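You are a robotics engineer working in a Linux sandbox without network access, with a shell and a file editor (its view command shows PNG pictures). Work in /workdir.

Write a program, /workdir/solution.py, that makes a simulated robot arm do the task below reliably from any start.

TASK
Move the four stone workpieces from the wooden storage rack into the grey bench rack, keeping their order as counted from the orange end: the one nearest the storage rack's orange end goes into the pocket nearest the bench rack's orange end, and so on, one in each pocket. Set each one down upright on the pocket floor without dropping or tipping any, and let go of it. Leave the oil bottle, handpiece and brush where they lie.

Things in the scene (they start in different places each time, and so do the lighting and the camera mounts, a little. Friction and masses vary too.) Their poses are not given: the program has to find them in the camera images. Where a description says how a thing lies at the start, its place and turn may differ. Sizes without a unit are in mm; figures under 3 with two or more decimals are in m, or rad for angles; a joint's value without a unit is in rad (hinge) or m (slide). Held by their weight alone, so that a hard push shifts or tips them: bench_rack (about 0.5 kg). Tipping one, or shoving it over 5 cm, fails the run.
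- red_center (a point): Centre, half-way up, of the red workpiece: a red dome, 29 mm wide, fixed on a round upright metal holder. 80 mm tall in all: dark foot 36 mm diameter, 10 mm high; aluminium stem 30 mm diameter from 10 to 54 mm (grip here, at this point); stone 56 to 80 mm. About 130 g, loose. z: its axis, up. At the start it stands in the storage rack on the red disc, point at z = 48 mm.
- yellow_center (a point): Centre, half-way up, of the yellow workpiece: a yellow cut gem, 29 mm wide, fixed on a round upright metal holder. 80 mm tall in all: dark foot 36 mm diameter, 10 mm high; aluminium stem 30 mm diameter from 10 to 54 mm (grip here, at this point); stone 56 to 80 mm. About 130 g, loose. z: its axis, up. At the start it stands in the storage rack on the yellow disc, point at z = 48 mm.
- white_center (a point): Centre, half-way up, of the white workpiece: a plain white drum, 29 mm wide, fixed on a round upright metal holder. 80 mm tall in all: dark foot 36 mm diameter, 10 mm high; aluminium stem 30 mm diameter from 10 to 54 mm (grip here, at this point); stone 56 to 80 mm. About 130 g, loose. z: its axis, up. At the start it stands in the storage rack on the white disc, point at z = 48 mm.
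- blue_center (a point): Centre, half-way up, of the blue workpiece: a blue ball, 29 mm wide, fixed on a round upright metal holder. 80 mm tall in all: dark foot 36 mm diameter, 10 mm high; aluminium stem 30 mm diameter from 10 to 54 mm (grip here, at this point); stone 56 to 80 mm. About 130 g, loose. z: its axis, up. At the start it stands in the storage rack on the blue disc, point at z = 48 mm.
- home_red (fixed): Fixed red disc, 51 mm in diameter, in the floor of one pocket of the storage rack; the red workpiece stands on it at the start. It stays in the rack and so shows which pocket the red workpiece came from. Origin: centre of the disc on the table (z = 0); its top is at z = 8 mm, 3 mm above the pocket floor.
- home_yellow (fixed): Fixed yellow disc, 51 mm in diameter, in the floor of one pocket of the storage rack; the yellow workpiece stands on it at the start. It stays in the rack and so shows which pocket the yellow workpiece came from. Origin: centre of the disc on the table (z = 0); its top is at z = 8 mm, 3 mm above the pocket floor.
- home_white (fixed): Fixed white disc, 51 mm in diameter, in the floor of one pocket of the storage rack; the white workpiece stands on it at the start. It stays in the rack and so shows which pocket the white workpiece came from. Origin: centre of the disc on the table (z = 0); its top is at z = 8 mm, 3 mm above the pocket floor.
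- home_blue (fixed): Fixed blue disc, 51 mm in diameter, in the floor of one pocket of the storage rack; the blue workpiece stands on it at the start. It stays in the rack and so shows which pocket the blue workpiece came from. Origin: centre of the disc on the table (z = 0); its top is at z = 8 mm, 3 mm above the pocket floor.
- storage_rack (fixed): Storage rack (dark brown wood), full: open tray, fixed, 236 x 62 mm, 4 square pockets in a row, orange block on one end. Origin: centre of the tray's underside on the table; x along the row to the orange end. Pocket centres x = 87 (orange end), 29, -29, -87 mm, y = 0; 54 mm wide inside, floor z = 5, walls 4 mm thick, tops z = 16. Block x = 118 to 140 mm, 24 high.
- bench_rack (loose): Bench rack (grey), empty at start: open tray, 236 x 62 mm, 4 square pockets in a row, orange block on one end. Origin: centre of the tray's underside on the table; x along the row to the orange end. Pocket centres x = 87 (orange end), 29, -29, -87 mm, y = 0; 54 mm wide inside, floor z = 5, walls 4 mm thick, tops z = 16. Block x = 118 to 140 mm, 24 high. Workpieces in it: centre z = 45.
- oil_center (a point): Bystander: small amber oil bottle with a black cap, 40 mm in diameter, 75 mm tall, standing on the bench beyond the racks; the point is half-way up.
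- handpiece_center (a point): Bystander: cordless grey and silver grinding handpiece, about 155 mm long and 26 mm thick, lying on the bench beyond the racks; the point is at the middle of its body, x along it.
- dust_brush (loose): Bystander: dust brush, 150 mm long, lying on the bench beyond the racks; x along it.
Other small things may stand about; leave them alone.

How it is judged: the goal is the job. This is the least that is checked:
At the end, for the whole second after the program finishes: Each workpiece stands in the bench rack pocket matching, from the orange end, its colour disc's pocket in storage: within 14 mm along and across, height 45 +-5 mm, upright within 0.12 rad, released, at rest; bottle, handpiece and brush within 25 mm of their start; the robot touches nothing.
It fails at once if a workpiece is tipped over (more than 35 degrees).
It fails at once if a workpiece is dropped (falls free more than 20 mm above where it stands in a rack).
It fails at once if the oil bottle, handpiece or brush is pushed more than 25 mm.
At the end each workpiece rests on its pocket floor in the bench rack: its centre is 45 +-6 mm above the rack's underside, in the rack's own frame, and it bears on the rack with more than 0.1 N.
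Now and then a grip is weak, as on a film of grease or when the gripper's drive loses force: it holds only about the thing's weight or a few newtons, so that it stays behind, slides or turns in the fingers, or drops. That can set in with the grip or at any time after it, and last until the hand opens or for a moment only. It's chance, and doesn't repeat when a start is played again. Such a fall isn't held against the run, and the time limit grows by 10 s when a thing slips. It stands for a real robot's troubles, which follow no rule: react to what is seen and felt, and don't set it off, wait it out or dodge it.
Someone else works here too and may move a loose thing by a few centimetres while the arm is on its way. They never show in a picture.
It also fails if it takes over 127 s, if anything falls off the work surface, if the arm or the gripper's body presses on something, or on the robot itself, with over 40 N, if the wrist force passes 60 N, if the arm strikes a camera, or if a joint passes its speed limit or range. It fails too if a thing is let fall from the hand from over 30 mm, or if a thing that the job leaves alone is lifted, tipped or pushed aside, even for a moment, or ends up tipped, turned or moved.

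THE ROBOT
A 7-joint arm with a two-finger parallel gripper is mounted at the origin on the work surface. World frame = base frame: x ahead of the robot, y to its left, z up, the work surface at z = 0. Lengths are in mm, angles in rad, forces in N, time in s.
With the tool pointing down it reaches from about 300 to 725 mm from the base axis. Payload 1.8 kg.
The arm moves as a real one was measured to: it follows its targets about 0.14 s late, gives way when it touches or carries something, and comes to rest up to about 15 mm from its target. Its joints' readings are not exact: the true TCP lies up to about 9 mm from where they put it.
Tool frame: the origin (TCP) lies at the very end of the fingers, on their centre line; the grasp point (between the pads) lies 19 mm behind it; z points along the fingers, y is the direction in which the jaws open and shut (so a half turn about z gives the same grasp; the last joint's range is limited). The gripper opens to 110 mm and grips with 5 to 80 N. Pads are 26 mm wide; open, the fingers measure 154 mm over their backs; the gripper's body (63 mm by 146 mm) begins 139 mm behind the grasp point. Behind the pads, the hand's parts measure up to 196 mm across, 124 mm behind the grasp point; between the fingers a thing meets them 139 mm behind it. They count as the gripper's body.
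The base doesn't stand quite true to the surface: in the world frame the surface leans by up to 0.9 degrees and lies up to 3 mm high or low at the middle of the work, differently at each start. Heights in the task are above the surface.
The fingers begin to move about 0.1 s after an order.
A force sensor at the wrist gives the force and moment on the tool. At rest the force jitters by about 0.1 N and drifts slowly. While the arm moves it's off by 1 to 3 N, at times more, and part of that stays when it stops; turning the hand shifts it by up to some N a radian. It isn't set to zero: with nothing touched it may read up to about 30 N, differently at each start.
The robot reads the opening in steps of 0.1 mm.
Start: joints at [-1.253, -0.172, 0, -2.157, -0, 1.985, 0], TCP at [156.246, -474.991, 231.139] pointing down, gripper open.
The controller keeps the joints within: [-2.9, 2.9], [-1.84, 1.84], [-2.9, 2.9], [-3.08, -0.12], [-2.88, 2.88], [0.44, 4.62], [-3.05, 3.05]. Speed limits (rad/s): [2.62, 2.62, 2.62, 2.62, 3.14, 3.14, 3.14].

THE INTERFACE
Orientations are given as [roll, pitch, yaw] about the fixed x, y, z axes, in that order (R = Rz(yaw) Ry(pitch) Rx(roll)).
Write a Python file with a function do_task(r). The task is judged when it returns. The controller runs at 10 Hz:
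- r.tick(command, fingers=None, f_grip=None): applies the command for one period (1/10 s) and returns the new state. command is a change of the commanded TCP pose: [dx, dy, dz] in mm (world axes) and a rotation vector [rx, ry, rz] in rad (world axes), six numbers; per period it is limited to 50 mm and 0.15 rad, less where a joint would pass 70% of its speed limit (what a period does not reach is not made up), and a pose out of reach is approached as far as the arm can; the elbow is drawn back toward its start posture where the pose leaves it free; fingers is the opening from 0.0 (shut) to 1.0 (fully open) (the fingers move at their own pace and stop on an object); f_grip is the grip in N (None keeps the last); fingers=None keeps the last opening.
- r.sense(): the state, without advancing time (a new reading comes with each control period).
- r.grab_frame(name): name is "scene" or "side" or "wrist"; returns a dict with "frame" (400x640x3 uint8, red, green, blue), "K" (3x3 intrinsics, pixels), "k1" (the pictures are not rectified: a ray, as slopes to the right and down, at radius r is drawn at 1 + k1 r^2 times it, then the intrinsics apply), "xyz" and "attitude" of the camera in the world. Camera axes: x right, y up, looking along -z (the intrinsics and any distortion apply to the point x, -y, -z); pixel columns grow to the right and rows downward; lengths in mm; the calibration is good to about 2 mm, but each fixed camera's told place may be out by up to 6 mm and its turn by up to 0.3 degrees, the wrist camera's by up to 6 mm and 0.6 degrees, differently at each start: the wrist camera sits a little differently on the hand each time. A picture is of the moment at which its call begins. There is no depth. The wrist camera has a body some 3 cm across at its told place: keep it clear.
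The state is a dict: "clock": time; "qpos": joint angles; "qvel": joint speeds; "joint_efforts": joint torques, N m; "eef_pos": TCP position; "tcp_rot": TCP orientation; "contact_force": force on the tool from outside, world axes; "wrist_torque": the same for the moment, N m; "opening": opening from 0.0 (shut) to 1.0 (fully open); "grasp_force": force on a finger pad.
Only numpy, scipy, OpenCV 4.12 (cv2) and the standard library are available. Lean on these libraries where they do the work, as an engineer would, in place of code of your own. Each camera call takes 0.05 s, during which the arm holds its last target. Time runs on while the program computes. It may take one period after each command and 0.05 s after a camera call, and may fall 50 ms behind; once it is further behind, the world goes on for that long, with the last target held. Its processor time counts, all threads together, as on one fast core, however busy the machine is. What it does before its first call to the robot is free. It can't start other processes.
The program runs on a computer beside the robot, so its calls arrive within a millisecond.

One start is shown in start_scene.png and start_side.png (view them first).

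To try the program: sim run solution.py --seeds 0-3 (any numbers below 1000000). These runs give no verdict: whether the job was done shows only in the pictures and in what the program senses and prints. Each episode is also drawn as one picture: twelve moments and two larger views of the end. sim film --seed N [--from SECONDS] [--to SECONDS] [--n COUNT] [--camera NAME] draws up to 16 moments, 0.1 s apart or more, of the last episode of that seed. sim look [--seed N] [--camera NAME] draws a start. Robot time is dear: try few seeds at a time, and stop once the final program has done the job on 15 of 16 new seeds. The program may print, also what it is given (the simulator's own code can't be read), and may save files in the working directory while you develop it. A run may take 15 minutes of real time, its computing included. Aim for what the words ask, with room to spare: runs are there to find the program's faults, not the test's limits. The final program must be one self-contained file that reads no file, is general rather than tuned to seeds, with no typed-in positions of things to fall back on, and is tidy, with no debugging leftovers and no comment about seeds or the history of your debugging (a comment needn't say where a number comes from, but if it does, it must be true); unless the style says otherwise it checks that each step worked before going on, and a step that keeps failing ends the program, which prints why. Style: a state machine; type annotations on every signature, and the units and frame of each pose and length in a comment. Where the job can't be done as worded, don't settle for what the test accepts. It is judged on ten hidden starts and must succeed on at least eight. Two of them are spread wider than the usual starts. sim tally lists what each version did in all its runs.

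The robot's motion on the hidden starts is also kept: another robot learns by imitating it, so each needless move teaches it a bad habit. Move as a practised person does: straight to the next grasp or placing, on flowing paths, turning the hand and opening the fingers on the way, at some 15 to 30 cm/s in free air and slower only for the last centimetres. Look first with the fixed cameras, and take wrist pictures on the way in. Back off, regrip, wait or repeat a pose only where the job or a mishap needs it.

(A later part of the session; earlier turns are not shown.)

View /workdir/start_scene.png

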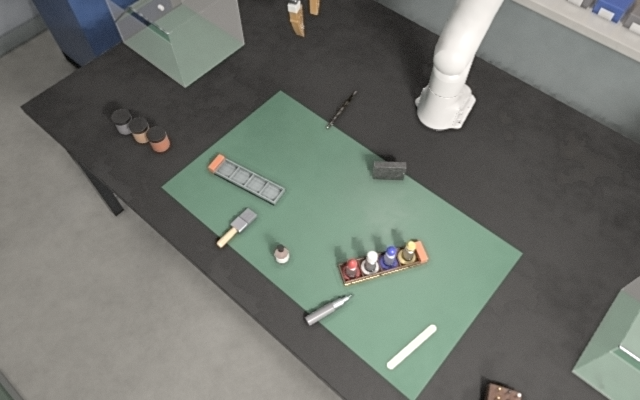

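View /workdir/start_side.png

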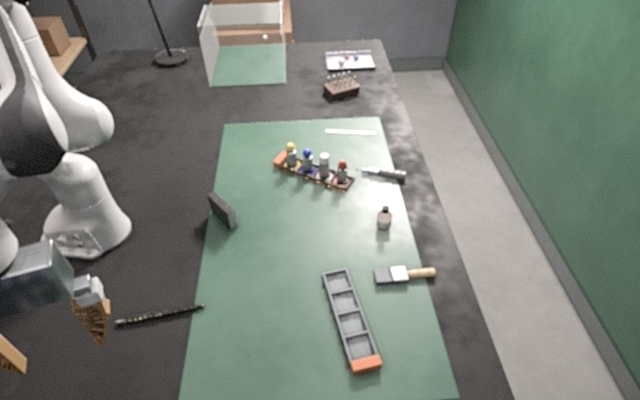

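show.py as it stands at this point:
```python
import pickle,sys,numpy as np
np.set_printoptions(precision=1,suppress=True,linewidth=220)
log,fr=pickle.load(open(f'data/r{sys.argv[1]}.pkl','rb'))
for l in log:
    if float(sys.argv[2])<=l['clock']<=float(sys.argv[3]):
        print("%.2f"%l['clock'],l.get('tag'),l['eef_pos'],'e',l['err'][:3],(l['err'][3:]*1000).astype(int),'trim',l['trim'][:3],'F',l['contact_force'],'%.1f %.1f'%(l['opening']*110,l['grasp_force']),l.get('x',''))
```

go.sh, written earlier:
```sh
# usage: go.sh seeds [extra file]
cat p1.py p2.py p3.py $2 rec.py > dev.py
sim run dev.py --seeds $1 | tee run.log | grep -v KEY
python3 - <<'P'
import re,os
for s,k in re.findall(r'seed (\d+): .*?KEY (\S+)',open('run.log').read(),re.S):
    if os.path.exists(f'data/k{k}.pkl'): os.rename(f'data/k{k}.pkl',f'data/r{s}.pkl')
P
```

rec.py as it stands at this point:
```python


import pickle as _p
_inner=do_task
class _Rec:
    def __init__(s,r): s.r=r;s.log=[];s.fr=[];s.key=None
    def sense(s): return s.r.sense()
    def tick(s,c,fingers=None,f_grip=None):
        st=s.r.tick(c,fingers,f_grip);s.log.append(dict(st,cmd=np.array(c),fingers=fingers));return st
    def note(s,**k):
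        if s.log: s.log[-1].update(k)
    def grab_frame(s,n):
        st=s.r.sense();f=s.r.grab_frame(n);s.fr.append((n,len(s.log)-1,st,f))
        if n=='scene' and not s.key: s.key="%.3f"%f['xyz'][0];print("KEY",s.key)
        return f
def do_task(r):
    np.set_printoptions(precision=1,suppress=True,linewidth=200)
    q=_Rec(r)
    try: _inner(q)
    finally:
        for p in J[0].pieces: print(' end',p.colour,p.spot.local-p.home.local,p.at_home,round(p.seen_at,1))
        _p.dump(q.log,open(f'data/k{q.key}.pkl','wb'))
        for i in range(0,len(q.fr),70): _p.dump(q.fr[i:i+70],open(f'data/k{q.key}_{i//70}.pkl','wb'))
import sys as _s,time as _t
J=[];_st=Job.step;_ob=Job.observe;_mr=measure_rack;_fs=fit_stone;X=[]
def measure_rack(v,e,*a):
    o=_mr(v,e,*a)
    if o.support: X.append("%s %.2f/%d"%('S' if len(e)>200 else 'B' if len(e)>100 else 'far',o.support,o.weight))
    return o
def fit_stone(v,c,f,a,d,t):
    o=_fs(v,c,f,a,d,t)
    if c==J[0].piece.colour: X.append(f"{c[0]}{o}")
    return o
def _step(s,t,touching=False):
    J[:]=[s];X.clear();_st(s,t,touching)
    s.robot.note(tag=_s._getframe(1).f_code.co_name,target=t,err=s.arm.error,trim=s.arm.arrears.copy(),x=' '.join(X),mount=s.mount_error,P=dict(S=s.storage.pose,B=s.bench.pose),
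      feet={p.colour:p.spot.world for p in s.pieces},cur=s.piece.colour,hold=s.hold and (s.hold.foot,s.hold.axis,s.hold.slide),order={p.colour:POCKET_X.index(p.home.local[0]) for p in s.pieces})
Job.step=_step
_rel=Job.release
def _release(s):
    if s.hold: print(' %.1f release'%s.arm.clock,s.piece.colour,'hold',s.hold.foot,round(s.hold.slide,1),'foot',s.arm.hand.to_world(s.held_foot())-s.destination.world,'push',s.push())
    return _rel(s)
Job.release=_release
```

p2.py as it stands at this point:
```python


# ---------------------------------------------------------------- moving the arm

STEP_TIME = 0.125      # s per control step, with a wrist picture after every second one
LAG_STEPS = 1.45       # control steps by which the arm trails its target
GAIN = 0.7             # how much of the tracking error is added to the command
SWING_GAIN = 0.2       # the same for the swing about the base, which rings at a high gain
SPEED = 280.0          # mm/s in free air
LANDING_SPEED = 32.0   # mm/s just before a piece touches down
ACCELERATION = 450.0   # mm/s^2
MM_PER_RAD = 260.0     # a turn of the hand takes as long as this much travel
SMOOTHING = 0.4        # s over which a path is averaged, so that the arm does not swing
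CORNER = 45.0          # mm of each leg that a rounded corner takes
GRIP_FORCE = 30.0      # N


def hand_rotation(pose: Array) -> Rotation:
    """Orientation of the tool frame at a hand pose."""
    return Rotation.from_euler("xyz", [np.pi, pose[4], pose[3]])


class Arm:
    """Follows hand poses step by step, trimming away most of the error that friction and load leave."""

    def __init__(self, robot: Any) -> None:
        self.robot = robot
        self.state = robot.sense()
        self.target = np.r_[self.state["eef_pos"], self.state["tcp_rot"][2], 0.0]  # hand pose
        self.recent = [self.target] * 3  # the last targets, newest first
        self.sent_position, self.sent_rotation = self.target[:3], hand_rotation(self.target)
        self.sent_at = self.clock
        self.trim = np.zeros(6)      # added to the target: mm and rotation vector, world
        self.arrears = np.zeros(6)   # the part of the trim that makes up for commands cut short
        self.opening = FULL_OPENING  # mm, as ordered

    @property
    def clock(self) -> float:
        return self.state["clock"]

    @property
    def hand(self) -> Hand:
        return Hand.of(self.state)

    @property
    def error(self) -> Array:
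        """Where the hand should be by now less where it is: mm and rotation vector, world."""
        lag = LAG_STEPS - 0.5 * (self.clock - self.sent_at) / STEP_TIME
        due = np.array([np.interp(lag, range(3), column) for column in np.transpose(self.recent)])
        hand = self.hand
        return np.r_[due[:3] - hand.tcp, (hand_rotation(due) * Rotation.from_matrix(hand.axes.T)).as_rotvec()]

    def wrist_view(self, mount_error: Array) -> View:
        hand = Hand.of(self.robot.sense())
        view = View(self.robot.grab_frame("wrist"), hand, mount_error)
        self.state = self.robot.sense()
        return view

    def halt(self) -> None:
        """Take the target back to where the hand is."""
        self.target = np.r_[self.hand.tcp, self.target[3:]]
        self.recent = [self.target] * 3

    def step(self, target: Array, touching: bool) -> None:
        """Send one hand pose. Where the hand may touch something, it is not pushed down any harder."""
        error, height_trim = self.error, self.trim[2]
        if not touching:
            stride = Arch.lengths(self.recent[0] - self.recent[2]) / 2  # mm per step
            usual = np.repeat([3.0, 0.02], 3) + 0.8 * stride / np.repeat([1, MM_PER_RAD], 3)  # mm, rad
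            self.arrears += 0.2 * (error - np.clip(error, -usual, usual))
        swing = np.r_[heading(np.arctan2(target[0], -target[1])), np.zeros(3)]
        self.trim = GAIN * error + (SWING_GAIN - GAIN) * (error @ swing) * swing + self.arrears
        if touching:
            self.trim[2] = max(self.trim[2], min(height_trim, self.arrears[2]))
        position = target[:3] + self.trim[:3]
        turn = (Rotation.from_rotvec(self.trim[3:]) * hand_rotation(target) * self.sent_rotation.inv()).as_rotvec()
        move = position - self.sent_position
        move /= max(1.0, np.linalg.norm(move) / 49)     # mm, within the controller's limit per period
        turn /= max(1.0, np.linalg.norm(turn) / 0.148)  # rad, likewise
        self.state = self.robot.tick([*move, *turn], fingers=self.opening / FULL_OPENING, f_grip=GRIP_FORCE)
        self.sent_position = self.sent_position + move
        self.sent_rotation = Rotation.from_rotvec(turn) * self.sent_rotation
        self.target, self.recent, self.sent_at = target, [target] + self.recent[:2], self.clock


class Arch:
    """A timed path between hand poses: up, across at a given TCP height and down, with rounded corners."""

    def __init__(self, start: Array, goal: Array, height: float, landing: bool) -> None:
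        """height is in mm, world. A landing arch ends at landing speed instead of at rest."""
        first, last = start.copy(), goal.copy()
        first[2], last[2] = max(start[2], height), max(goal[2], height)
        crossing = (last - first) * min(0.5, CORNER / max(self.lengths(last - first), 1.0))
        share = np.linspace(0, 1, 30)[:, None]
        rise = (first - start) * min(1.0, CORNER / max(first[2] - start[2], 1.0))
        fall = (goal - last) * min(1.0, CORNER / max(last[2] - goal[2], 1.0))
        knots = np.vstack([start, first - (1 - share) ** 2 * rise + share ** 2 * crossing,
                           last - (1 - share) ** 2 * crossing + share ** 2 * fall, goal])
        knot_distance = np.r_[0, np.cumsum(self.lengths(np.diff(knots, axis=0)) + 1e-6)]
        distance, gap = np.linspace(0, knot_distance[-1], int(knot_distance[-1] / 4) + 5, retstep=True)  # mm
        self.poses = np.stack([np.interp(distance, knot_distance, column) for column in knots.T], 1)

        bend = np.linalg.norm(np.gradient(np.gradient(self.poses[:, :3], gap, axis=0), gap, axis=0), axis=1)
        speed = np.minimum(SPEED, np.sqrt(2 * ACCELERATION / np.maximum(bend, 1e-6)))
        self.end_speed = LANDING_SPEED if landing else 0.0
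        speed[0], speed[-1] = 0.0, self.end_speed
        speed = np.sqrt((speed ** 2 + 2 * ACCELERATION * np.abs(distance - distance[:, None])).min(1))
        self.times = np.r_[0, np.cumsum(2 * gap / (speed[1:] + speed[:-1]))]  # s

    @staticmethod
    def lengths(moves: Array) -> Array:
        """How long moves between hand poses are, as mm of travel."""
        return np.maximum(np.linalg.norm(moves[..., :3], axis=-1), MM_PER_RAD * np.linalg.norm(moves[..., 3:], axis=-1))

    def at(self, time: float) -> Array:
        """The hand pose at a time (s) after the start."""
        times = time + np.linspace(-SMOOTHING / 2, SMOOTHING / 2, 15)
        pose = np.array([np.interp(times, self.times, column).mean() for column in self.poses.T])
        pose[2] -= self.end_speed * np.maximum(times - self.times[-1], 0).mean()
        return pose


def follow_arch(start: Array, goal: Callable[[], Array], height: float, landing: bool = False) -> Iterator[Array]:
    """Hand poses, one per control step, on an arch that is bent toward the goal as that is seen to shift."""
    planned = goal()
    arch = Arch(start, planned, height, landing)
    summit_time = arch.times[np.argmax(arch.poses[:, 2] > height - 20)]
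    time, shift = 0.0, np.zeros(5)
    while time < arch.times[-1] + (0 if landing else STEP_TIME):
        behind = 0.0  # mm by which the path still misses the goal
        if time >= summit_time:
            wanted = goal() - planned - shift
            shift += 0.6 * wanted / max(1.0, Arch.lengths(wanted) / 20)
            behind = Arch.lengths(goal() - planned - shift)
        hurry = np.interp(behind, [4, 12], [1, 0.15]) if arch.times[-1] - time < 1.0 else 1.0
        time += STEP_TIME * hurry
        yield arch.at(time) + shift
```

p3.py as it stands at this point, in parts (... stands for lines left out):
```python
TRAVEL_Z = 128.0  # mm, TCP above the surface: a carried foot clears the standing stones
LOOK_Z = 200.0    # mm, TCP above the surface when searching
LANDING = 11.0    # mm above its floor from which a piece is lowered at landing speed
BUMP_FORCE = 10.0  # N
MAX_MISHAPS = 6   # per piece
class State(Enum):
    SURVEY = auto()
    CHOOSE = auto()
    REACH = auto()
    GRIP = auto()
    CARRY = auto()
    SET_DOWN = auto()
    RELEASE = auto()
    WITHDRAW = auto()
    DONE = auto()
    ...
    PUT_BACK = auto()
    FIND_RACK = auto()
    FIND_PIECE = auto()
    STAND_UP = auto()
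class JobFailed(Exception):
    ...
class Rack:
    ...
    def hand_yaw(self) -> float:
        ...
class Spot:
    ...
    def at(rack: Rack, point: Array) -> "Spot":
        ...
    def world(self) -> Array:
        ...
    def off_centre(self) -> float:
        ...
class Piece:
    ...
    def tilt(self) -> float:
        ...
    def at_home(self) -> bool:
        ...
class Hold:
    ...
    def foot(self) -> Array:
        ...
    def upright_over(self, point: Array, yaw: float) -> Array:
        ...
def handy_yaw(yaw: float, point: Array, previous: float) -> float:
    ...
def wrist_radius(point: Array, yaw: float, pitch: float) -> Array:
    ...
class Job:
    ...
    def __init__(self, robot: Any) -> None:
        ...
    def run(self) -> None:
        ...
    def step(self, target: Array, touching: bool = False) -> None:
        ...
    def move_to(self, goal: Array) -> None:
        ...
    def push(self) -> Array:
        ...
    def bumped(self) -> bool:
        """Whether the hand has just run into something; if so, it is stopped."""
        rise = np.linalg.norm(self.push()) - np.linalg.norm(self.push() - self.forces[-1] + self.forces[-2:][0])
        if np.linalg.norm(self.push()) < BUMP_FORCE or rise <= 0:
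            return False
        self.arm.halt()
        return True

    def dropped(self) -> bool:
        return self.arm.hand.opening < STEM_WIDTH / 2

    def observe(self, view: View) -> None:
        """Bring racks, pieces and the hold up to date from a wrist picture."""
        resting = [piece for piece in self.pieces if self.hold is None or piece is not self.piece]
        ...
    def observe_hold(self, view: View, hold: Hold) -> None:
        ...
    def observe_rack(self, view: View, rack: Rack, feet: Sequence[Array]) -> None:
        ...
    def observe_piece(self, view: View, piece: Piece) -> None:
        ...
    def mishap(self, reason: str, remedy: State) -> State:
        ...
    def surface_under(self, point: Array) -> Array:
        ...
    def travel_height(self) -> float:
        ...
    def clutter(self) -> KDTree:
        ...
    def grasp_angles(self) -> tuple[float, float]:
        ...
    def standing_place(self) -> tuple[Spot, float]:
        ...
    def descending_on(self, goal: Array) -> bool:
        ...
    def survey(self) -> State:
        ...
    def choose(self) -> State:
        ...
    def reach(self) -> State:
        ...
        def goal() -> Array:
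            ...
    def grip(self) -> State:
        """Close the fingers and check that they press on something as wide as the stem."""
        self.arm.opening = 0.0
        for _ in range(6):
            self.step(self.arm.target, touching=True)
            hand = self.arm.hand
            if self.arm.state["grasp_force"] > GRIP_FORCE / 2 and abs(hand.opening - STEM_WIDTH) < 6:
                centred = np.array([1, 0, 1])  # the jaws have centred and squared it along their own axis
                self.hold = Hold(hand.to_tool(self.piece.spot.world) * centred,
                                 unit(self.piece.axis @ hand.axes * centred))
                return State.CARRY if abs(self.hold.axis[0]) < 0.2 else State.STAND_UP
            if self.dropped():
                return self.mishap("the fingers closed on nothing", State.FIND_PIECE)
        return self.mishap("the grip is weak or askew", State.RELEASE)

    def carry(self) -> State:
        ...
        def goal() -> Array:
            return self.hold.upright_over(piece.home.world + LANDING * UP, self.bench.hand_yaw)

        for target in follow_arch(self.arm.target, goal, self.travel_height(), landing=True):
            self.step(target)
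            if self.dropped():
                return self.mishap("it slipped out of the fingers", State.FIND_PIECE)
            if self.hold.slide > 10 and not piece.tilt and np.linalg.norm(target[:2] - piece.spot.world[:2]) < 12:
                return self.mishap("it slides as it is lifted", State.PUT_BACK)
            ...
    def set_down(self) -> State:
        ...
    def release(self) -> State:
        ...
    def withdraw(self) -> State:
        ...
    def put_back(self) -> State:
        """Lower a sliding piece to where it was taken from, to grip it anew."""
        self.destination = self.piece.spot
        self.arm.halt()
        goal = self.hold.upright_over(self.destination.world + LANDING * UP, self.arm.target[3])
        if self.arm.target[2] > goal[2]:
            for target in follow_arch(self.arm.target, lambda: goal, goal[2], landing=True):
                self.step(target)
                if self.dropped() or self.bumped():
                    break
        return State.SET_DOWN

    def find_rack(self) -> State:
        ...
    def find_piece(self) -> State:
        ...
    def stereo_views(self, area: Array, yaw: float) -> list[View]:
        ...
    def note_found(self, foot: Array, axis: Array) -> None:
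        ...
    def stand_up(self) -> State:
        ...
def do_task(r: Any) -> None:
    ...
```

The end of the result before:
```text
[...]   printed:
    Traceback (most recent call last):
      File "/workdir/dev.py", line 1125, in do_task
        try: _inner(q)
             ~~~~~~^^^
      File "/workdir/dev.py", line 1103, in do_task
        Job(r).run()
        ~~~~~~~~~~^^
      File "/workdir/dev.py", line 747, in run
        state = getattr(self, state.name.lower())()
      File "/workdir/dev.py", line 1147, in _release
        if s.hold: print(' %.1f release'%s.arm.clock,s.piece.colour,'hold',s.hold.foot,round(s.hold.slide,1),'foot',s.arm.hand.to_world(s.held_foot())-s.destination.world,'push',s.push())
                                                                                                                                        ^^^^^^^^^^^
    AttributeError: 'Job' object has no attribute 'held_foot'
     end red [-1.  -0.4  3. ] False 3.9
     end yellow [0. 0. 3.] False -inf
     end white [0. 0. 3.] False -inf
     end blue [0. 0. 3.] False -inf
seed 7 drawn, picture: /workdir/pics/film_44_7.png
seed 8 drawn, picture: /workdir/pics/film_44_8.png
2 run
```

```bash
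cd /workdir; sed -i 's/s.held_foot()/s.hold.foot/' rec.py; wc -l p?.py; python3 show.py 7 2.6 6.8 | sed 's/ e \[.*F / F /'; python3 show.py 7 9.2 10.3
```

```text
  473 p1.py
  137 p2.py
  496 p3.py
 1106 total
2.70 reach [ 545.7 -344.8   31.4] F [ 1.7 -4.3  0.6] 60.0 0.0 
2.80 grip [ 546.  -345.4   31.2] F [ 1.4 -4.4  0.5] 60.0 0.0 S 0.94/59 w[-0.1  0.2]
2.95 grip [ 546.  -346.4   31. ] F [ 1.8 -4.8  2.1] 27.4 30.0 
3.05 carry [ 546.1 -346.8   31.1] F [ 1.5 -3.9  1.9] 27.4 30.0 w[0.7 0. ] S 0.96/44
3.20 carry [ 546.1 -347.8   31.4] F [ 1.4 -4.4 -0.7] 28.1 9.3 
3.30 carry [ 546.5 -349.2   34.2] F [ 1.2 -5.1 -1.9] 28.1 9.2 w[3.5 0.1] S 0.91/39
3.45 carry [ 546.9 -350.4   50.4] F [ 1.4 -4.5 -0.2] 27.5 9.2 
3.55 carry [ 547.1 -349.2   68.3] F [ 1.5 -3.7 -1.5] 26.3 9.1 w[33.7 -0.4] S 0.90/48
3.70 put_back [ 548.2 -344.5   97. ] F [ 1.7 -3.6  3.7] 6.6 0.0 
3.80 find_piece [ 549.1 -345.1   97.1] F [ 1.7 -3.7  3.4] 0.8 0.0 S 0.95/53 wNone
3.95 find_piece [ 550.3 -349.3   82.9] F [ 2.9 -6.1  3.9] 45.5 0.0 
4.05 find_piece [ 546.4 -348.8   74.6] F [ 2.1 -3.6 -0.3] 58.2 0.0 S 0.94/75 w[-1.6 -2.6]
4.20 find_piece [ 542.1 -347.2   63.8] F [ 1.  -5.2 -0.8] 59.9 0.0 
4.30 reach [ 543.7 -347.5   64.1] F [ 0.9 -4.5  0.7] 60.0 0.0 S 0.89/57 w[-0.   0.1]
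4.45 reach [ 546.7 -348.3   65. ] F [ 1.7 -4.1  0.1] 60.0 0.0 
4.55 reach [ 546.2 -348.8   64.1] F [ 1.7 -4.2  1.6] 60.0 0.0 S 0.84/53 w[-0.   0.1]
4.70 reach [ 544.3 -349.8   55. ] F [ 1.6 -5.   2. ] 60.0 0.0 
4.80 reach [ 543.5 -350.4   44.1] F [ 0.4 -4.   1.7] 60.0 0.0 S 0.91/53 w[-0. -0.]
4.95 reach [ 542.4 -350.8   28.4] F [ 1.4 -4.7 -0.2] 60.0 0.0 
5.05 reach [ 542.1 -350.9   24. ] F [ 1.2 -4.3 -0.5] 60.0 0.0 S 0.93/47 w[-0.1 -0.3]
5.20 reach [ 542.9 -351.2   24. ] F [ 1.2 -4.5  0.8] 60.0 0.0 
5.30 reach [ 543.2 -351.2   24. ] F [ 1.3 -4.6  0.5] 60.0 0.0 S 0.95/50 w[-0.1  0.1]
5.45 reach [ 543.  -351.4   23.9] F [ 1.3 -4.3  0.8] 60.0 0.0 
5.55 reach [ 542.9 -351.6   23.9] F [ 1.3 -4.4  0.5] 60.0 0.0 S 0.93/48 w[ 0.1 -0.1]
5.70 reach [ 543.  -351.8   24.2] F [ 1.5 -4.7  0.1] 60.0 0.0 
5.80 reach [ 543.1 -351.7   24.5] F [ 1.2 -4.5  0.5] 60.0 0.0 S 0.95/50 w[-0.1 -0. ]
5.95 grip [ 543.3 -351.7   24.8] F [ 1.1 -4.3  0.5] 60.0 0.0 
6.05 grip [ 543.4 -351.6   24.8] F [ 1.4 -4.3  0.4] 34.2 0.0 S 0.91/36 w[ 0.5 -0.1]
6.20 carry [ 543.6 -351.7   25. ] F [ 1.4 -4.3 -0.9] 26.7 30.0 
6.30 carry [ 544.1 -352.1   26.7] F [ 0.5 -4.6 -1.2] 26.7 30.0 w[ 0.6 -0.1] S 0.89/34
6.45 carry [ 544.8 -352.8   35.7] F [ 1.7 -4.  -1.7] 26.7 30.0 
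6.55 carry [ 544.4 -352.7   47.8] F [ 0.9 -4.3 -2.5] 26.7 30.0 w[ 0.7 -0. ] S 0.89/36
6.70 carry [ 545.  -351.4   74.6] F [ 0.8 -5.7 -0.8] 26.7 30.0 
6.80 carry [ 545.1 -347.4   92.4] F [ 0.4 -6.7  0.1] 26.7 30.0 w[ 0.6 -0.1] S 0.96/51
9.20 carry [441.1 256.1 127.3] e [ 7.4 -3.1 -0.7] [-3  1 -6] trim [0.2 0.  0.6] F [ 1.9 -3.4 -0.9] 26.7 30.0 
9.30 carry [440.6 268.1 114.3] e [4.3 0.1 4. ] [ 0  0 -5] trim [0.2 0.  0.6] F [ 1.3 -3.7  0.3] 26.7 30.0 w[0.4 0.4] B 0.97/99
9.45 carry [440.3 280.   87.8] e [ 3.8 -0.4  5.8] [-3 -5 -4] trim [0.2 0.  0.6] F [-0.6 -3.9 -1.5] 26.7 30.0 
9.55 carry [441.2 283.5  71.7] e [ 1.1 -0.7  4.2] [ -6 -10  -4] trim [0.2 0.  0.6] F [ 2.1 -2.7 -0.3] 26.7 30.0 w[0.3 0.2] B 0.95/83
9.70 carry [442.8 284.5  51.6] e [ 0.4 -0.5  3.1] [ -6 -13  -3] trim [0.2 0.  0.6] F [ 1.3 -3.7 -1.3] 26.7 30.0 
9.80 carry [443.  284.   42.1] e [0.4 0.2 2.4] [ -5 -11  -3] trim [0.2 0.  0.6] F [ 1.1 -4.2 -1.6] 26.7 30.0 w[0.4 0.3] B 0.99/85
9.95 set_down [441.8 283.8  33. ] e [1.4 0.2 2.1] [ -4 -11  -4] trim [0.2 0.  0.6] F [ 1.4 -4.7 -0.7] 26.7 30.0 
10.05 set_down [441.5 284.   29.9] e [ 1.5 -0.3  0.8] [ -4 -10  -4] trim [0.2 0.  0.6] F [ 1.3 -4.1 -1.1] 26.7 30.0 w[0.4 0.3] B 0.99/76
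10.20 set_down [442.2 284.1  26.6] e [ 1.1 -0.4 -0.3] [-4 -9 -4] trim [0.2 0.  0.6] F [-1.7 -5.   8.4] 26.7 30.0
```

```bash
cd /workdir; python3 - <<'E'
def edit(f,*pairs):
    s=open(f).read()
    for a,b in pairs:
        assert a in s,a;s=s.replace(a,b)
    open(f,'w').write(s)
open('ed.py','w').write('''def edit(f,*pairs):
    s=open(f).read()
    for a,b in pairs:
        assert a in s,a;s=s.replace(a,b)
    open(f,'w').write(s)
''')
edit('p2.py',("self.arrears += 0.2 * (error - np.clip(error, -usual, usual))","self.arrears += 0.25 * np.clip(error - np.clip(error, -usual, usual), -usual, usual)"))
edit('p3.py',("""            if self.hold.slide > 10 and not piece.tilt and np.linalg.norm(target[:2] - piece.spot.world[:2]) < 12:
                return self.mishap("it slides as it is lifted", State.PUT_BACK)""",
"""            lifting = not piece.tilt and np.linalg.norm(target[:2] - piece.spot.world[:2]) < 12
            if lifting and (self.hold.slide > 10 or not self.gripping()):
                return self.mishap("the grip gives way as it is lifted", State.PUT_BACK)"""),
("""if self.arm.state["grasp_force"] > GRIP_FORCE / 2 and""","if self.gripping() and"),
("    def dropped(self)","""    def gripping(self) -> bool:
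        return self.arm.state["grasp_force"] > GRIP_FORCE / 2

    def dropped(self)"""),
("""        self.destination = self.piece.spot
        self.arm.halt()
""","""        self.destination = self.piece.spot
"""),
("""        rise = np.linalg.norm(self.push()) - np.linalg.norm(self.push() - self.forces[-1] + self.forces[-2:][0])
        if np.linalg.norm(self.push()) < BUMP_FORCE or rise <= 0:
""","""        if np.linalg.norm(self.push()) < BUMP_FORCE:
"""))
E
cat > inj.py <<'E'


_step0=Arm.step;_n=[0,0]
def _inj(s,t,touching):
    import sys
    if sys._getframe(3).f_code.co_name=='carry' or _n[0]: _n[0]+=1
    if AT<=_n[0]<AT+3:
        keep=s.opening;s.opening=45;_step0(s,t,touching);s.opening=keep
    else: _step0(s,t,touching)
Arm.step=_inj
_lp=locate_piece
def locate_piece(v,c,a):
    import time,pickle
    t=time.process_time();o=_lp(v,c,a);print('  locate',o and (o[0],(o[1]*100)),round(time.process_time()-t,2));_n[1]+=1
    pickle.dump(([dict(vars(x),hand=vars(x.hand)) for x in v],c,a),open(f'data/loc_{a[0]:.1f}.pkl','wb'));return o
_ch=Job.choose
def _choose(s):
    if s.pieces[0].at_home: s.pieces=s.pieces[:1]
    return _ch(s)
Job.choose=_choose
AT=10
E
sh go.sh 8-9 inj.py
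```

```text
seed 8: ran (24.63 s, 0.28 s of it while the program computed)
  peaks (forces smoothed over 0.04 s; joint_speed as a share of its limit): {'wrist_N': 6.69, 'joint_speed': 0.67}; upsets: ['bench_rack was moved 16 mm at 20.6 s']
  printed:
    5.6 s, red piece: it slipped out of the fingers
      locate (array([505.8, -68.1,  16.3]), array([ 74.9, -65.9,   6.4])) 0.19
     16.5 release red hold [-26.2   0.   16.5] 0.0 foot [ 0.5 -1.6  7.1] push [-1.6  0.7  7.4]
     22.0 release red hold [-1.7 -0.  22.6] 0.0 foot [ 0.4 -1.7  1.6] push [-0.3 -0.1  4.7]
    All four workpieces stand in the bench rack.
     end red [ 0.4 -0.3  0. ] True 23.2
seed 9: stopped at 10.07 s: the arm or the gripper's body pressed on something with over 40 N (10.07 s, 0.19 s of it while the program computed)
  peaks (forces smoothed over 0.04 s; joint_speed as a share of its limit): {'wrist_N': 11.13, 'joint_speed': 0.58}
  printed:
    5.3 s, yellow piece: it slipped out of the fingers
      locate (array([472.9,  81.4,  16.2]), array([-99.7,  -1. ,  -7.1])) 0.17
     end yellow [160.1  69.   12.6] False 9.6
     end blue [-2.2 -1.   3. ] False 4.6
     end white [-2.6 -1.8  3. ] False 4.3
     end red [0. 0. 3.] False -inf
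seed 8 drawn, picture: /workdir/pics/film_46_8.png
seed 9 drawn, picture: /workdir/pics/film_46_9.png
2 run
```

View /workdir/pics/film_46_8.png

View /workdir/pics/film_46_9.png

```bash
cd /workdir; python3 show.py 9 8 11; python3 show.py 8 9.5 17.5;python3 -c "
import pickle,numpy as np
for l in pickle.load(open('data/r9.pkl','rb'))[0][-6:]:print(l['qpos'].round(2),l.get('target'))"
```

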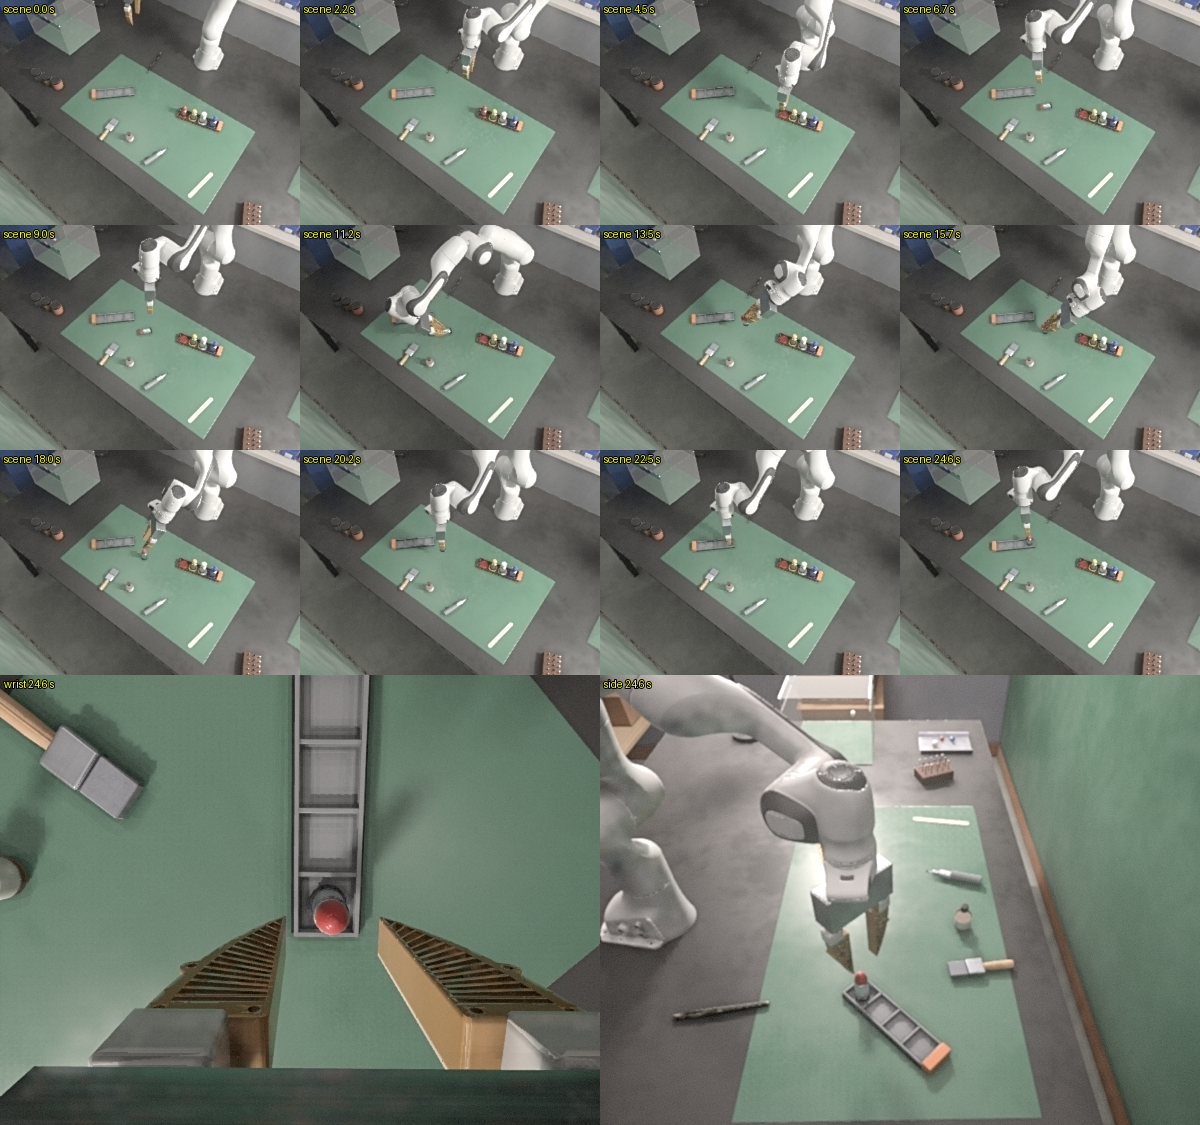

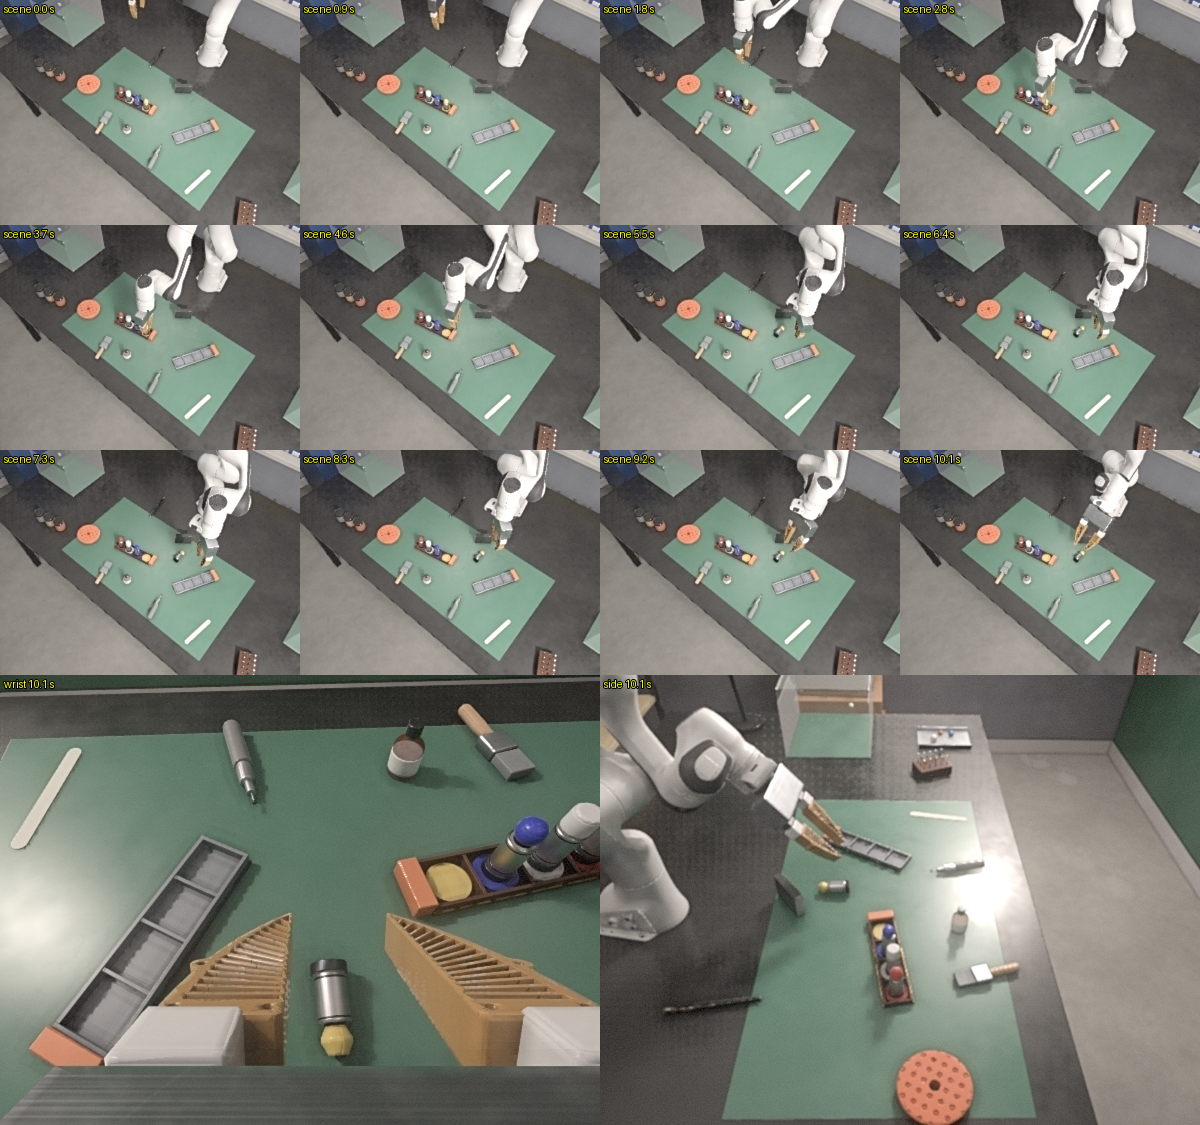

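```text
8.00 move_to [434.9 162.4 201.1] e [-3.2  6.1  0.2] [11 -6  7] trim [ 0.  -0.1  0. ] F [-2.8 -1.7 -3.4] 60.0 0.0 
8.10 move_to [431.9 160.1 200.1] e [-3.3  4.1  1.9] [11 -6  7] trim [ 0.  -0.1  0. ] F [-2.9 -2.  -3.5] 60.0 0.0 B 1.00/125
8.49 reach [430.3 160.7 197.9] e [-3.3  2.3  3.4] [ 9 -6  3] trim [ 0.  -0.1  0. ] F [-2.6 -1.8 -3.2] 60.0 0.0 
8.59 reach [431.2 162.  197.1] e [-4.8 -1.2  3.6] [ 0 -5  0] trim [ 0.  -0.1  0. ] F [-2.9 -1.1 -3. ] 60.0 0.0 B 1.00/126 y[2.8 0.2]
8.74 reach [432.2 161.1 194.1] e [-5.  -2.4  3.7] [-2 -8  2] trim [ 0.  -0.1  0. ] F [-2.7 -0.6 -2.8] 60.0 0.0 
8.84 reach [435.4 156.1 190.8] e [-8.3  0.2  4.6] [ 8  5 -9] trim [ 0.  -0.1  0. ] F [-1.8 -1.4 -3. ] 60.0 0.0 B 1.00/123 y[ 0.5 -0.7]
8.99 reach [437.8 148.4 182.8] e [-7.1 -0.7  5.3] [ 4  1 -3] trim [ 0.  -0.1  0. ] F [-1.7 -0.5 -3.6] 60.0 0.0 
9.09 reach [441.3 141.7 177.1] e [-11.2  -0.5   5.3] [  3  12 -13] trim [ 0.  -0.1  0. ] F [-3.8 -1.6 -3.9] 60.0 0.0 S 0.88/84 B 1.00/112 y[-4.2 -0.1]
9.24 reach [442.5 130.1 166.1] e [-8.5 -1.3  5.9] [-3  1 -3] trim [ 0.  -0.1  0. ] F [-1.5 -1.9 -2.8] 60.0 0.0 
9.34 reach [442.8 124.6 159.7] e [-8.9 -6.2  5.1] [ -7   9 -16] trim [ 0.  -0.1  0. ] F [-2.5 -0.7 -3.5] 60.0 0.0 S 0.84/109 B 1.00/114 yNone
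9.49 reach [438.4 115.8 148.1] e [-3.9 -7.8  6.6] [-13  -1  -8] trim [ 0.  -0.1  0. ] F [-3.9 -0.9 -4. ] 60.0 0.0 
9.59 reach [437.9 106.5 141.9] e [-2.3 -3.3  3.2] [ 1 -2 -2] trim [ 0.  -0.1  0. ] F [-5.  -1.4 -4.1] 60.0 0.0 S 0.82/106 B 1.00/128 y[-1.4  1.1]
9.74 reach [437.4  90.4 134.1] e [-1.   0.4 -3.3] [  9 -19  27] trim [ 0.  -0.1  0. ] F [-2.9 -1.7 -4.1] 60.0 0.0 
9.84 reach [443.9  86.8 137. ] e [-10.8  -2.  -32.9] [10  0 58] trim [ 0.  -0.1  0. ] F [-2.9 -2.7 -3.1] 60.0 0.0 S 0.80/100 B 1.00/127 yNone
9.99 reach [454.2  84.5 139.1] e [-16.5  -2.2 -53.3] [15  9 69] trim [ 0.  -0.1 -2.5] F [-2.6 -1.9 -3.1] 60.0 0.0 
9.52 reach [498.8 -80.6 185.4] e [ 8.1 -0.7 -0.7] [-1 -9 -2] trim [0.  0.  0.1] F [-1.5  1.5  4.3] 60.0 0.0 
9.62 reach [501.3 -80.6 178. ] e [10.2 -2.6 -2. ] [  0 -18  -4] trim [0.  0.  0.1] F [-0.5 -0.1  5.4] 60.0 0.0 B 1.00/40 r[-0.1 -0.3]
9.77 reach [509.2 -83.9 162.8] e [ 7.6 -0.7 -0.5] [ 10 -11   0] trim [0.  0.  0.1] F [1.7 0.4 5.5] 60.0 0.0 
9.87 reach [513.8 -86.  150. ] e [7.2 0.3 3.1] [ 14 -11  -1] trim [0.  0.  0.1] F [ 0.3 -0.9  5.6] 60.0 0.0 B 0.97/36 r[ 0.8 -0.8]
10.02 reach [521.3 -90.9 123.2] e [4.9 2.7 7.8] [20 -6  1] trim [0.  0.  0.1] F [ 1.5 -0.9  4.3] 60.0 0.0 
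10.12 reach [524.8 -93.  101.7] e [ 3.7  3.6 13.7] [23 -2  0] trim [0.  0.  0.1] F [0.8 0.8 4.1] 60.0 0.0 B 0.96/52 r[ 2.2 -1.5]
10.27 reach [527.9 -93.3  68.9] e [ 3.2  2.9 14.5] [20 -4  0] trim [0.  0.  0.1] F [1.7 1.3 2.7] 60.0 0.0 
10.37 reach [528.3 -92.5  52.5] e [4.5 0.6 8.7] [ 13 -11  -1] trim [0.  0.  0.1] F [1.8 0.4 2.4] 60.0 0.0 B 0.80/29 r[ 1.1 -0.4]
10.52 reach [528.7 -91.6  35.7] e [ 4.7 -0.3  4.3] [ 10 -14  -1] trim [0.  0.  0.1] F [0.1 0.5 3. ] 60.0 0.0 
10.62 reach [530.8 -91.8  27.9] e [ 2.6 -0.6  1.1] [12 -7  0] trim [0.  0.  0.1] F [0.9 0.4 3.9] 60.0 0.0 r[ 1.1 -0.8]
10.77 reach [532.3 -91.4  20.1] e [ 2.4 -1.2  0.8] [12 -6  1] trim [0.  0.  0.1] F [ 0.5 -0.3  2.8] 60.0 0.0 
10.87 grip [532.2 -90.9  17.9] e [ 3.1 -2.3  0.9] [ 9 -8  1] trim [0.  0.  0.1] F [0.4 0.1 3. ] 60.0 0.0 rNone
11.02 grip [532.9 -90.8  16.6] e [ 2.8 -2.5  1.2] [ 8 -7  2] trim [0.  0.  0.1] F [-0.2  0.4  4.5] 26.9 30.0 
11.12 stand_up [533.7 -90.8  17. ] e [ 1.3 -2.3  0.3] [ 7 -3  2] trim [0.  0.  0.1] F [0.4 0.1 1.9] 26.9 30.0 rNone
11.27 stand_up [536.4 -91.2  18.7] e [-0.7 -2.   3. ] [8 0 2] trim [0.  0.  0.1] F [0.9 1.1 2.2] 26.9 30.0 
11.37 stand_up [537.9 -91.2  22.4] e [-2.2 -2.2  6.3] [3 1 0] trim [0.  0.  0.1] F [ 0.8 -0.7  0.4] 26.9 30.0 rNone
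11.52 stand_up [538.2 -91.2  37.7] e [-2.5 -2.   7.3] [ 0  2 -4] trim [0.  0.  0.1] F [ 2.1 -0.4  0.1] 26.9 30.0 
11.62 stand_up [538.1 -91.7  55.5] e [-2.5 -1.1  3.6] [-1  4 -8] trim [0.  0.  0.1] F [1.1 1.  0.4] 26.9 30.0 r[-0.7 -1.1] B 0.88/36
11.77 stand_up [540.  -93.3  89.7] e [-4.3  0.   1.2] [ 2 11 -7] trim [0.  0.  0.1] F [0.4 0.2 3. ] 26.9 30.0 
11.87 stand_up [544.5 -94.8 110.2] e [-10.7   1.9   0.5] [ 9 26 -1] trim [0.  0.  0.1] F [ 1.2 -0.1  2.8] 26.9 30.0 r[-0.5 -1.1] B 1.00/60
12.02 stand_up [548.6 -95.8 134.9] e [-12.7   2.4  -0. ] [ 4 24  0] trim [0.  0.  0.1] F [ 1.7 -0.2  3.3] 26.9 30.0 
12.12 stand_up [553.6 -98.3 141.2] e [-20.8   6.1   5.8] [ 9 36  5] trim [0.  0.  0.1] F [0.6 0.9 3.1] 26.9 30.0 r[-0.6 -0.9] B 1.00/63
12.27 stand_up [556.8 -99.1 145.9] e [-20.5   5.1   5.4] [ 2 26  1] trim [0.  0.  0.1] F [ 0.7 -0.4  2.6] 26.9 30.0 
12.37 stand_up [557.7 -99.2 148. ] e [-22.3   4.9   3.7] [15 25  1] trim [0.  0.  0.1] F [ 0.8 -0.8  2.5] 26.9 30.0 r[-0.8 -0.9] B 1.00/69
12.52 stand_up [554.5 -94.6 152.4] e [-17.7  -0.1   0.2] [ 9 13 -3] trim [0.  0.  0.1] F [0.1 0.4 3.5] 26.9 30.0 
12.62 stand_up [552.5 -94.9 153.2] e [-15.1   1.2   0.1] [24 17  1] trim [0.  0.  0.1] F [ 0.2 -0.1  3.2] 26.9 30.0 r[-1.2 -1. ] B 0.99/89
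12.77 stand_up [546.8 -94.2 150.1] e [-9.2 -1.4  2.5] [16  6  0] trim [0.  0.  0.1] F [-0.6  1.7  3.7] 26.9 30.0 
12.87 stand_up [545.  -98.2 148.1] e [-7.7  4.7  4.9] [36  8  5] trim [0.  0.  0.1] F [ 1.7 -1.6  3. ] 26.9 30.0 r[-1.2 -0.9] B 1.00/120
13.02 stand_up [543.3 -97.2 145.7] e [-5.1  0.7  6.9] [21  0  1] trim [0.  0.  0.1] F [ 0.6 -1.5  1.8] 26.9 30.0 
13.12 stand_up [543.  -94.7 146. ] e [-4.  -3.5  6.4] [14 -2 -1] trim [0.  0.  0.1] F [1.3 0.8 2.8] 26.9 30.0 r[-1.5 -1. ] B 0.95/139
13.27 stand_up [539.4 -89.4 144.2] e [-0.6 -7.9  7.6] [ -7 -18  -5] trim [0.  0.  0.1] F [-0.1  1.8  3. ] 26.9 30.0 
13.37 stand_up [538.8 -91.8 142.7] e [ 0.2 -4.5  5.2] [ -5 -16  -6] trim [0.  0.  0.1] F [-0.5  0.9  3.4] 26.9 30.0 r[-1.6 -1. ] B 0.92/140
13.52 stand_up [536.2 -93.5 134.7] e [ 3.1 -4.4  3. ] [-14 -16  -7] trim [0.  0.  0.1] F [ 1.1 -0.5  3.3] 26.9 30.0 
13.62 stand_up [534.5 -96.1 124.9] e [ 5.6 -0.8 -0.8] [ -8 -13  -8] trim [0.  0.  0.1] F [0.6 0.5 4.8] 26.9 30.0 r[-1.6 -1.1] B 0.96/156
13.77 stand_up [530.2 -97.2  98.3] e [ 9.3 -0.9  1.5] [-15 -22  -5] trim [0.  0.  0.1] F [-0.9  2.3  3.3] 26.9 30.0 
13.87 stand_up [528.7 -97.6  80. ] e [10.4 -0.2  4.1] [-22 -30  -4] trim [0.  0.  0.1] F [-0.8  0.4  3.1] 26.9 30.0 r[-1.6 -0.9] B 0.95/151
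14.02 stand_up [530.3 -98.4  59. ] e [9.1 0.3 5.7] [-27 -34  -1] trim [0.  0.  0.1] F [-0.4  1.3  2.9] 26.9 30.0 
14.12 set_down [532.6 -99.1  51.3] e [6.  1.  4.4] [-29 -35   0] trim [0.  0.  0.1] F [-0.1  0.9  2.1] 26.9 30.0 r[-1.6 -0.9] B 0.93/146
14.27 set_down [534.4 -98.5  47.5] e [5.  0.4 4. ] [-29 -34   0] trim [0.  0.  0.1] F [0.4 0.7 2.5] 26.9 30.0 
14.37 set_down [535.  -97.5  47.8] e [ 4.1 -1.   3.6] [-26 -29  -2] trim [0.5 0.  0.3] F [0.1 1.  2.6] 26.9 30.0 r[-1.7 -1. ] B 0.93/144
14.52 set_down [535.6 -96.4  48.1] e [ 3.9 -1.7  3.4] [-25 -27  -2] trim [0.8 0.  0.5] F [0.2 0.7 2.8] 26.9 30.0 
14.62 set_down [535.6 -96.3  48.1] e [ 3.9 -1.6  3.6] [-24 -27  -2] trim [1.  0.  0.6] F [0.2 0.7 2.6] 26.9 30.0 r[-1.7 -1. ] B 0.96/154
14.77 set_down [535.4 -97.   48. ] e [ 4.1 -1.2  3.6] [-23 -27  -1] trim [1.2 0.  0.7] F [0.2 0.6 2.3] 26.9 30.0 
14.87 set_down [535.3 -97.4  47.9] e [ 4.1 -0.6  3.7] [-22 -26   0] trim [1.5 0.  0.9] F [0.1 0.5 2.4] 26.9 30.0 r[-1.7 -0.9] B 0.94/148
15.02 set_down [535.4 -97.5  47.9] e [ 4.1 -0.6  3.7] [-21 -25   0] trim [1.8 0.  1.1] F [-0.1  0.4  2.7] 26.9 30.0 
15.12 set_down [535.5 -97.6  47.9] e [ 4.  -0.5  3.7] [-20 -24   0] trim [2.1 0.  1.2] F [0.  0.4 2.5] 26.9 30.0 r[-1.7 -1. ] B 0.95/150
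15.27 set_down [535.4 -97.7  47.9] e [ 4.  -0.4  3.7] [-20 -24   0] trim [2.3 0.  1.4] F [0.  0.8 2.6] 26.9 30.0 
15.37 set_down [535.4 -97.9  47.9] e [ 4.1 -0.1  3.7] [-19 -23   0] trim [2.6 0.  1.6] F [-0.1  0.5  2.4] 26.9 30.0 r[-1.6 -1. ] B 0.95/150
15.52 set_down [535.4 -98.3  47.9] e [4.  0.1 3.7] [-18 -23   0] trim [2.8 0.  1.7] F [-0.1  0.6  2.9] 26.9 30.0 
15.62 set_down [535.6 -98.5  48.1] e [3.7 0.5 3.4] [-17 -22   1] trim [3.1 0.  1.9] F [0.1 0.5 2.8] 26.9 30.0 r[-1.7 -0.9] B 0.94/148
15.77 set_down [536.  -98.8  48.4] e [3.4 0.7 3.2] [-16 -21   0] trim [3.3 0.  2. ] F [ 0.3 -0.   2. ] 26.9 30.0 
15.87 set_down [536.9 -99.   48.8] e [ 2.2  1.  -0.1] [-14 -14   0] trim [3.3 0.  2. ] F [0.2 0.2 3.1] 26.9 30.0 r[-1.6 -1.1] B 0.95/151
16.02 set_down [537.1 -99.2  47.4] e [ 2.4  1.  -2. ] [-14 -13  -1] trim [3.3 0.  2. ] F [0.4 0.3 2.7] 26.9 30.0 
16.12 set_down [535.9 -99.1  44.1] e [ 3.9  0.9 -1.7] [-15 -15  -1] trim [3.3 0.  2. ] F [-0.5  0.6  2.7] 26.9 30.0 r[-1.6 -1. ] B 0.95/151
16.27 set_down [537.  -99.2  42.5] e [ 2.5  1.1 -5.1] [-12 -10  -2] trim [3.3 0.  2. ] F [-0.8  0.8  7. ] 26.9 30.0 
16.37 set_down [538.4 -99.5  42.3] e [ 0.4  1.6 -9.7] [-10  -4  -4] trim [3.3 0.  2. ] F [-0.8  1.1  8.5] 26.9 30.0 r[-1.6 -1. ] B 0.95/151
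16.52 set_down [ 540.  -100.    42.2] e [ -0.6   1.9 -12.8] [-8 -2 -4] trim [3.3 0.  2. ] F [-1.7  1.2 10.1] 26.9 30.0 
16.62 release [ 540.6 -100.3   42.4] e [-0.7  0.4 -0.1] [-8 -1 -3] trim [3.3 0.  2. ] F [-1.   1.4  6.7] 26.9 30.0 B 0.98/161 r[ 4.6 -7.3]
16.77 release [ 540.6 -101.    41.9] e [-0.6  1.   0.3] [-13  -1   0] trim [3.3 0.  2. ] F [-0.3  1.1  4.4] 56.7 0.0 
16.87 reach [ 540.2 -101.8   41.5] e [0.  2.  0.8] [-15  -5   2] trim [3.3 0.  2. ] F [-0.2  0.2  3.8] 59.6 0.0 B 0.96/154 r[-5.1  6.1]
17.02 reach [ 540.4 -101.7   42.6] e [-0.4  1.7  3.5] [-15  -9   3] trim [3.3 0.  2. ] F [-0.   0.1  4.3] 59.9 0.0 
17.12 reach [ 541.1 -101.    47.3] e [-1.9  0.6  5.3] [-17 -16   5] trim [3.3 0.  2. ] F [-0.4  1.5  3.5] 60.0 0.0 B 0.96/154 r[ 0.3 -0. ]
17.27 reach [545.7 -99.9  65.3] e [-5.7 -0.1  3.9] [-18 -13   3] trim [3.3 0.  2. ] F [-0.1  0.6  4.7] 60.0 0.0 
17.37 reach [548.  -99.1  81.1] e [-8.5 -1.2  1.9] [-28 -22   6] trim [3.3 0.  2. ] F [0.2 2.1 3.3] 60.0 0.0 B 0.96/154 r[0.5 0.3]
[ 0.22 -0.47  0.17 -2.74 -0.27  2.54  0.93] [ 4.34775881e+02  1.03431089e+02  1.50645795e+02 -1.88632847e-01
 -5.07910679e-01]
[ 0.19 -0.54  0.17 -2.89 -0.38  2.73  0.9 ] [ 4.35916814e+02  9.45747123e+01  1.39520823e+02 -1.09063160e-01
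 -5.84934228e-01]
[ 0.15 -0.58  0.17 -2.98 -0.48  2.86  0.9 ] [ 4.36784583e+02  8.77531939e+01  1.23597216e+02 -4.80636788e-02
 -6.43853338e-01]
[ 0.05 -0.59  0.18 -3.05 -0.69  3.    0.98] [ 4.37553633e+02  8.33510872e+01  1.00271201e+02 -1.39057952e-02
 -6.79596785e-01]
[-0.07 -0.59  0.24 -3.06 -0.81  3.09  1.06] [ 4.37896958e+02  8.13056606e+01  7.40125195e+01  2.28918206e-03
 -6.96333823e-01]
[-0.27 -0.59  0.42 -3.06 -0.86  3.23  1.12] [ 4.37934915e+02  8.11042399e+01  4.99274550e+01  5.05360199e-03
 -6.99954685e-01]
```

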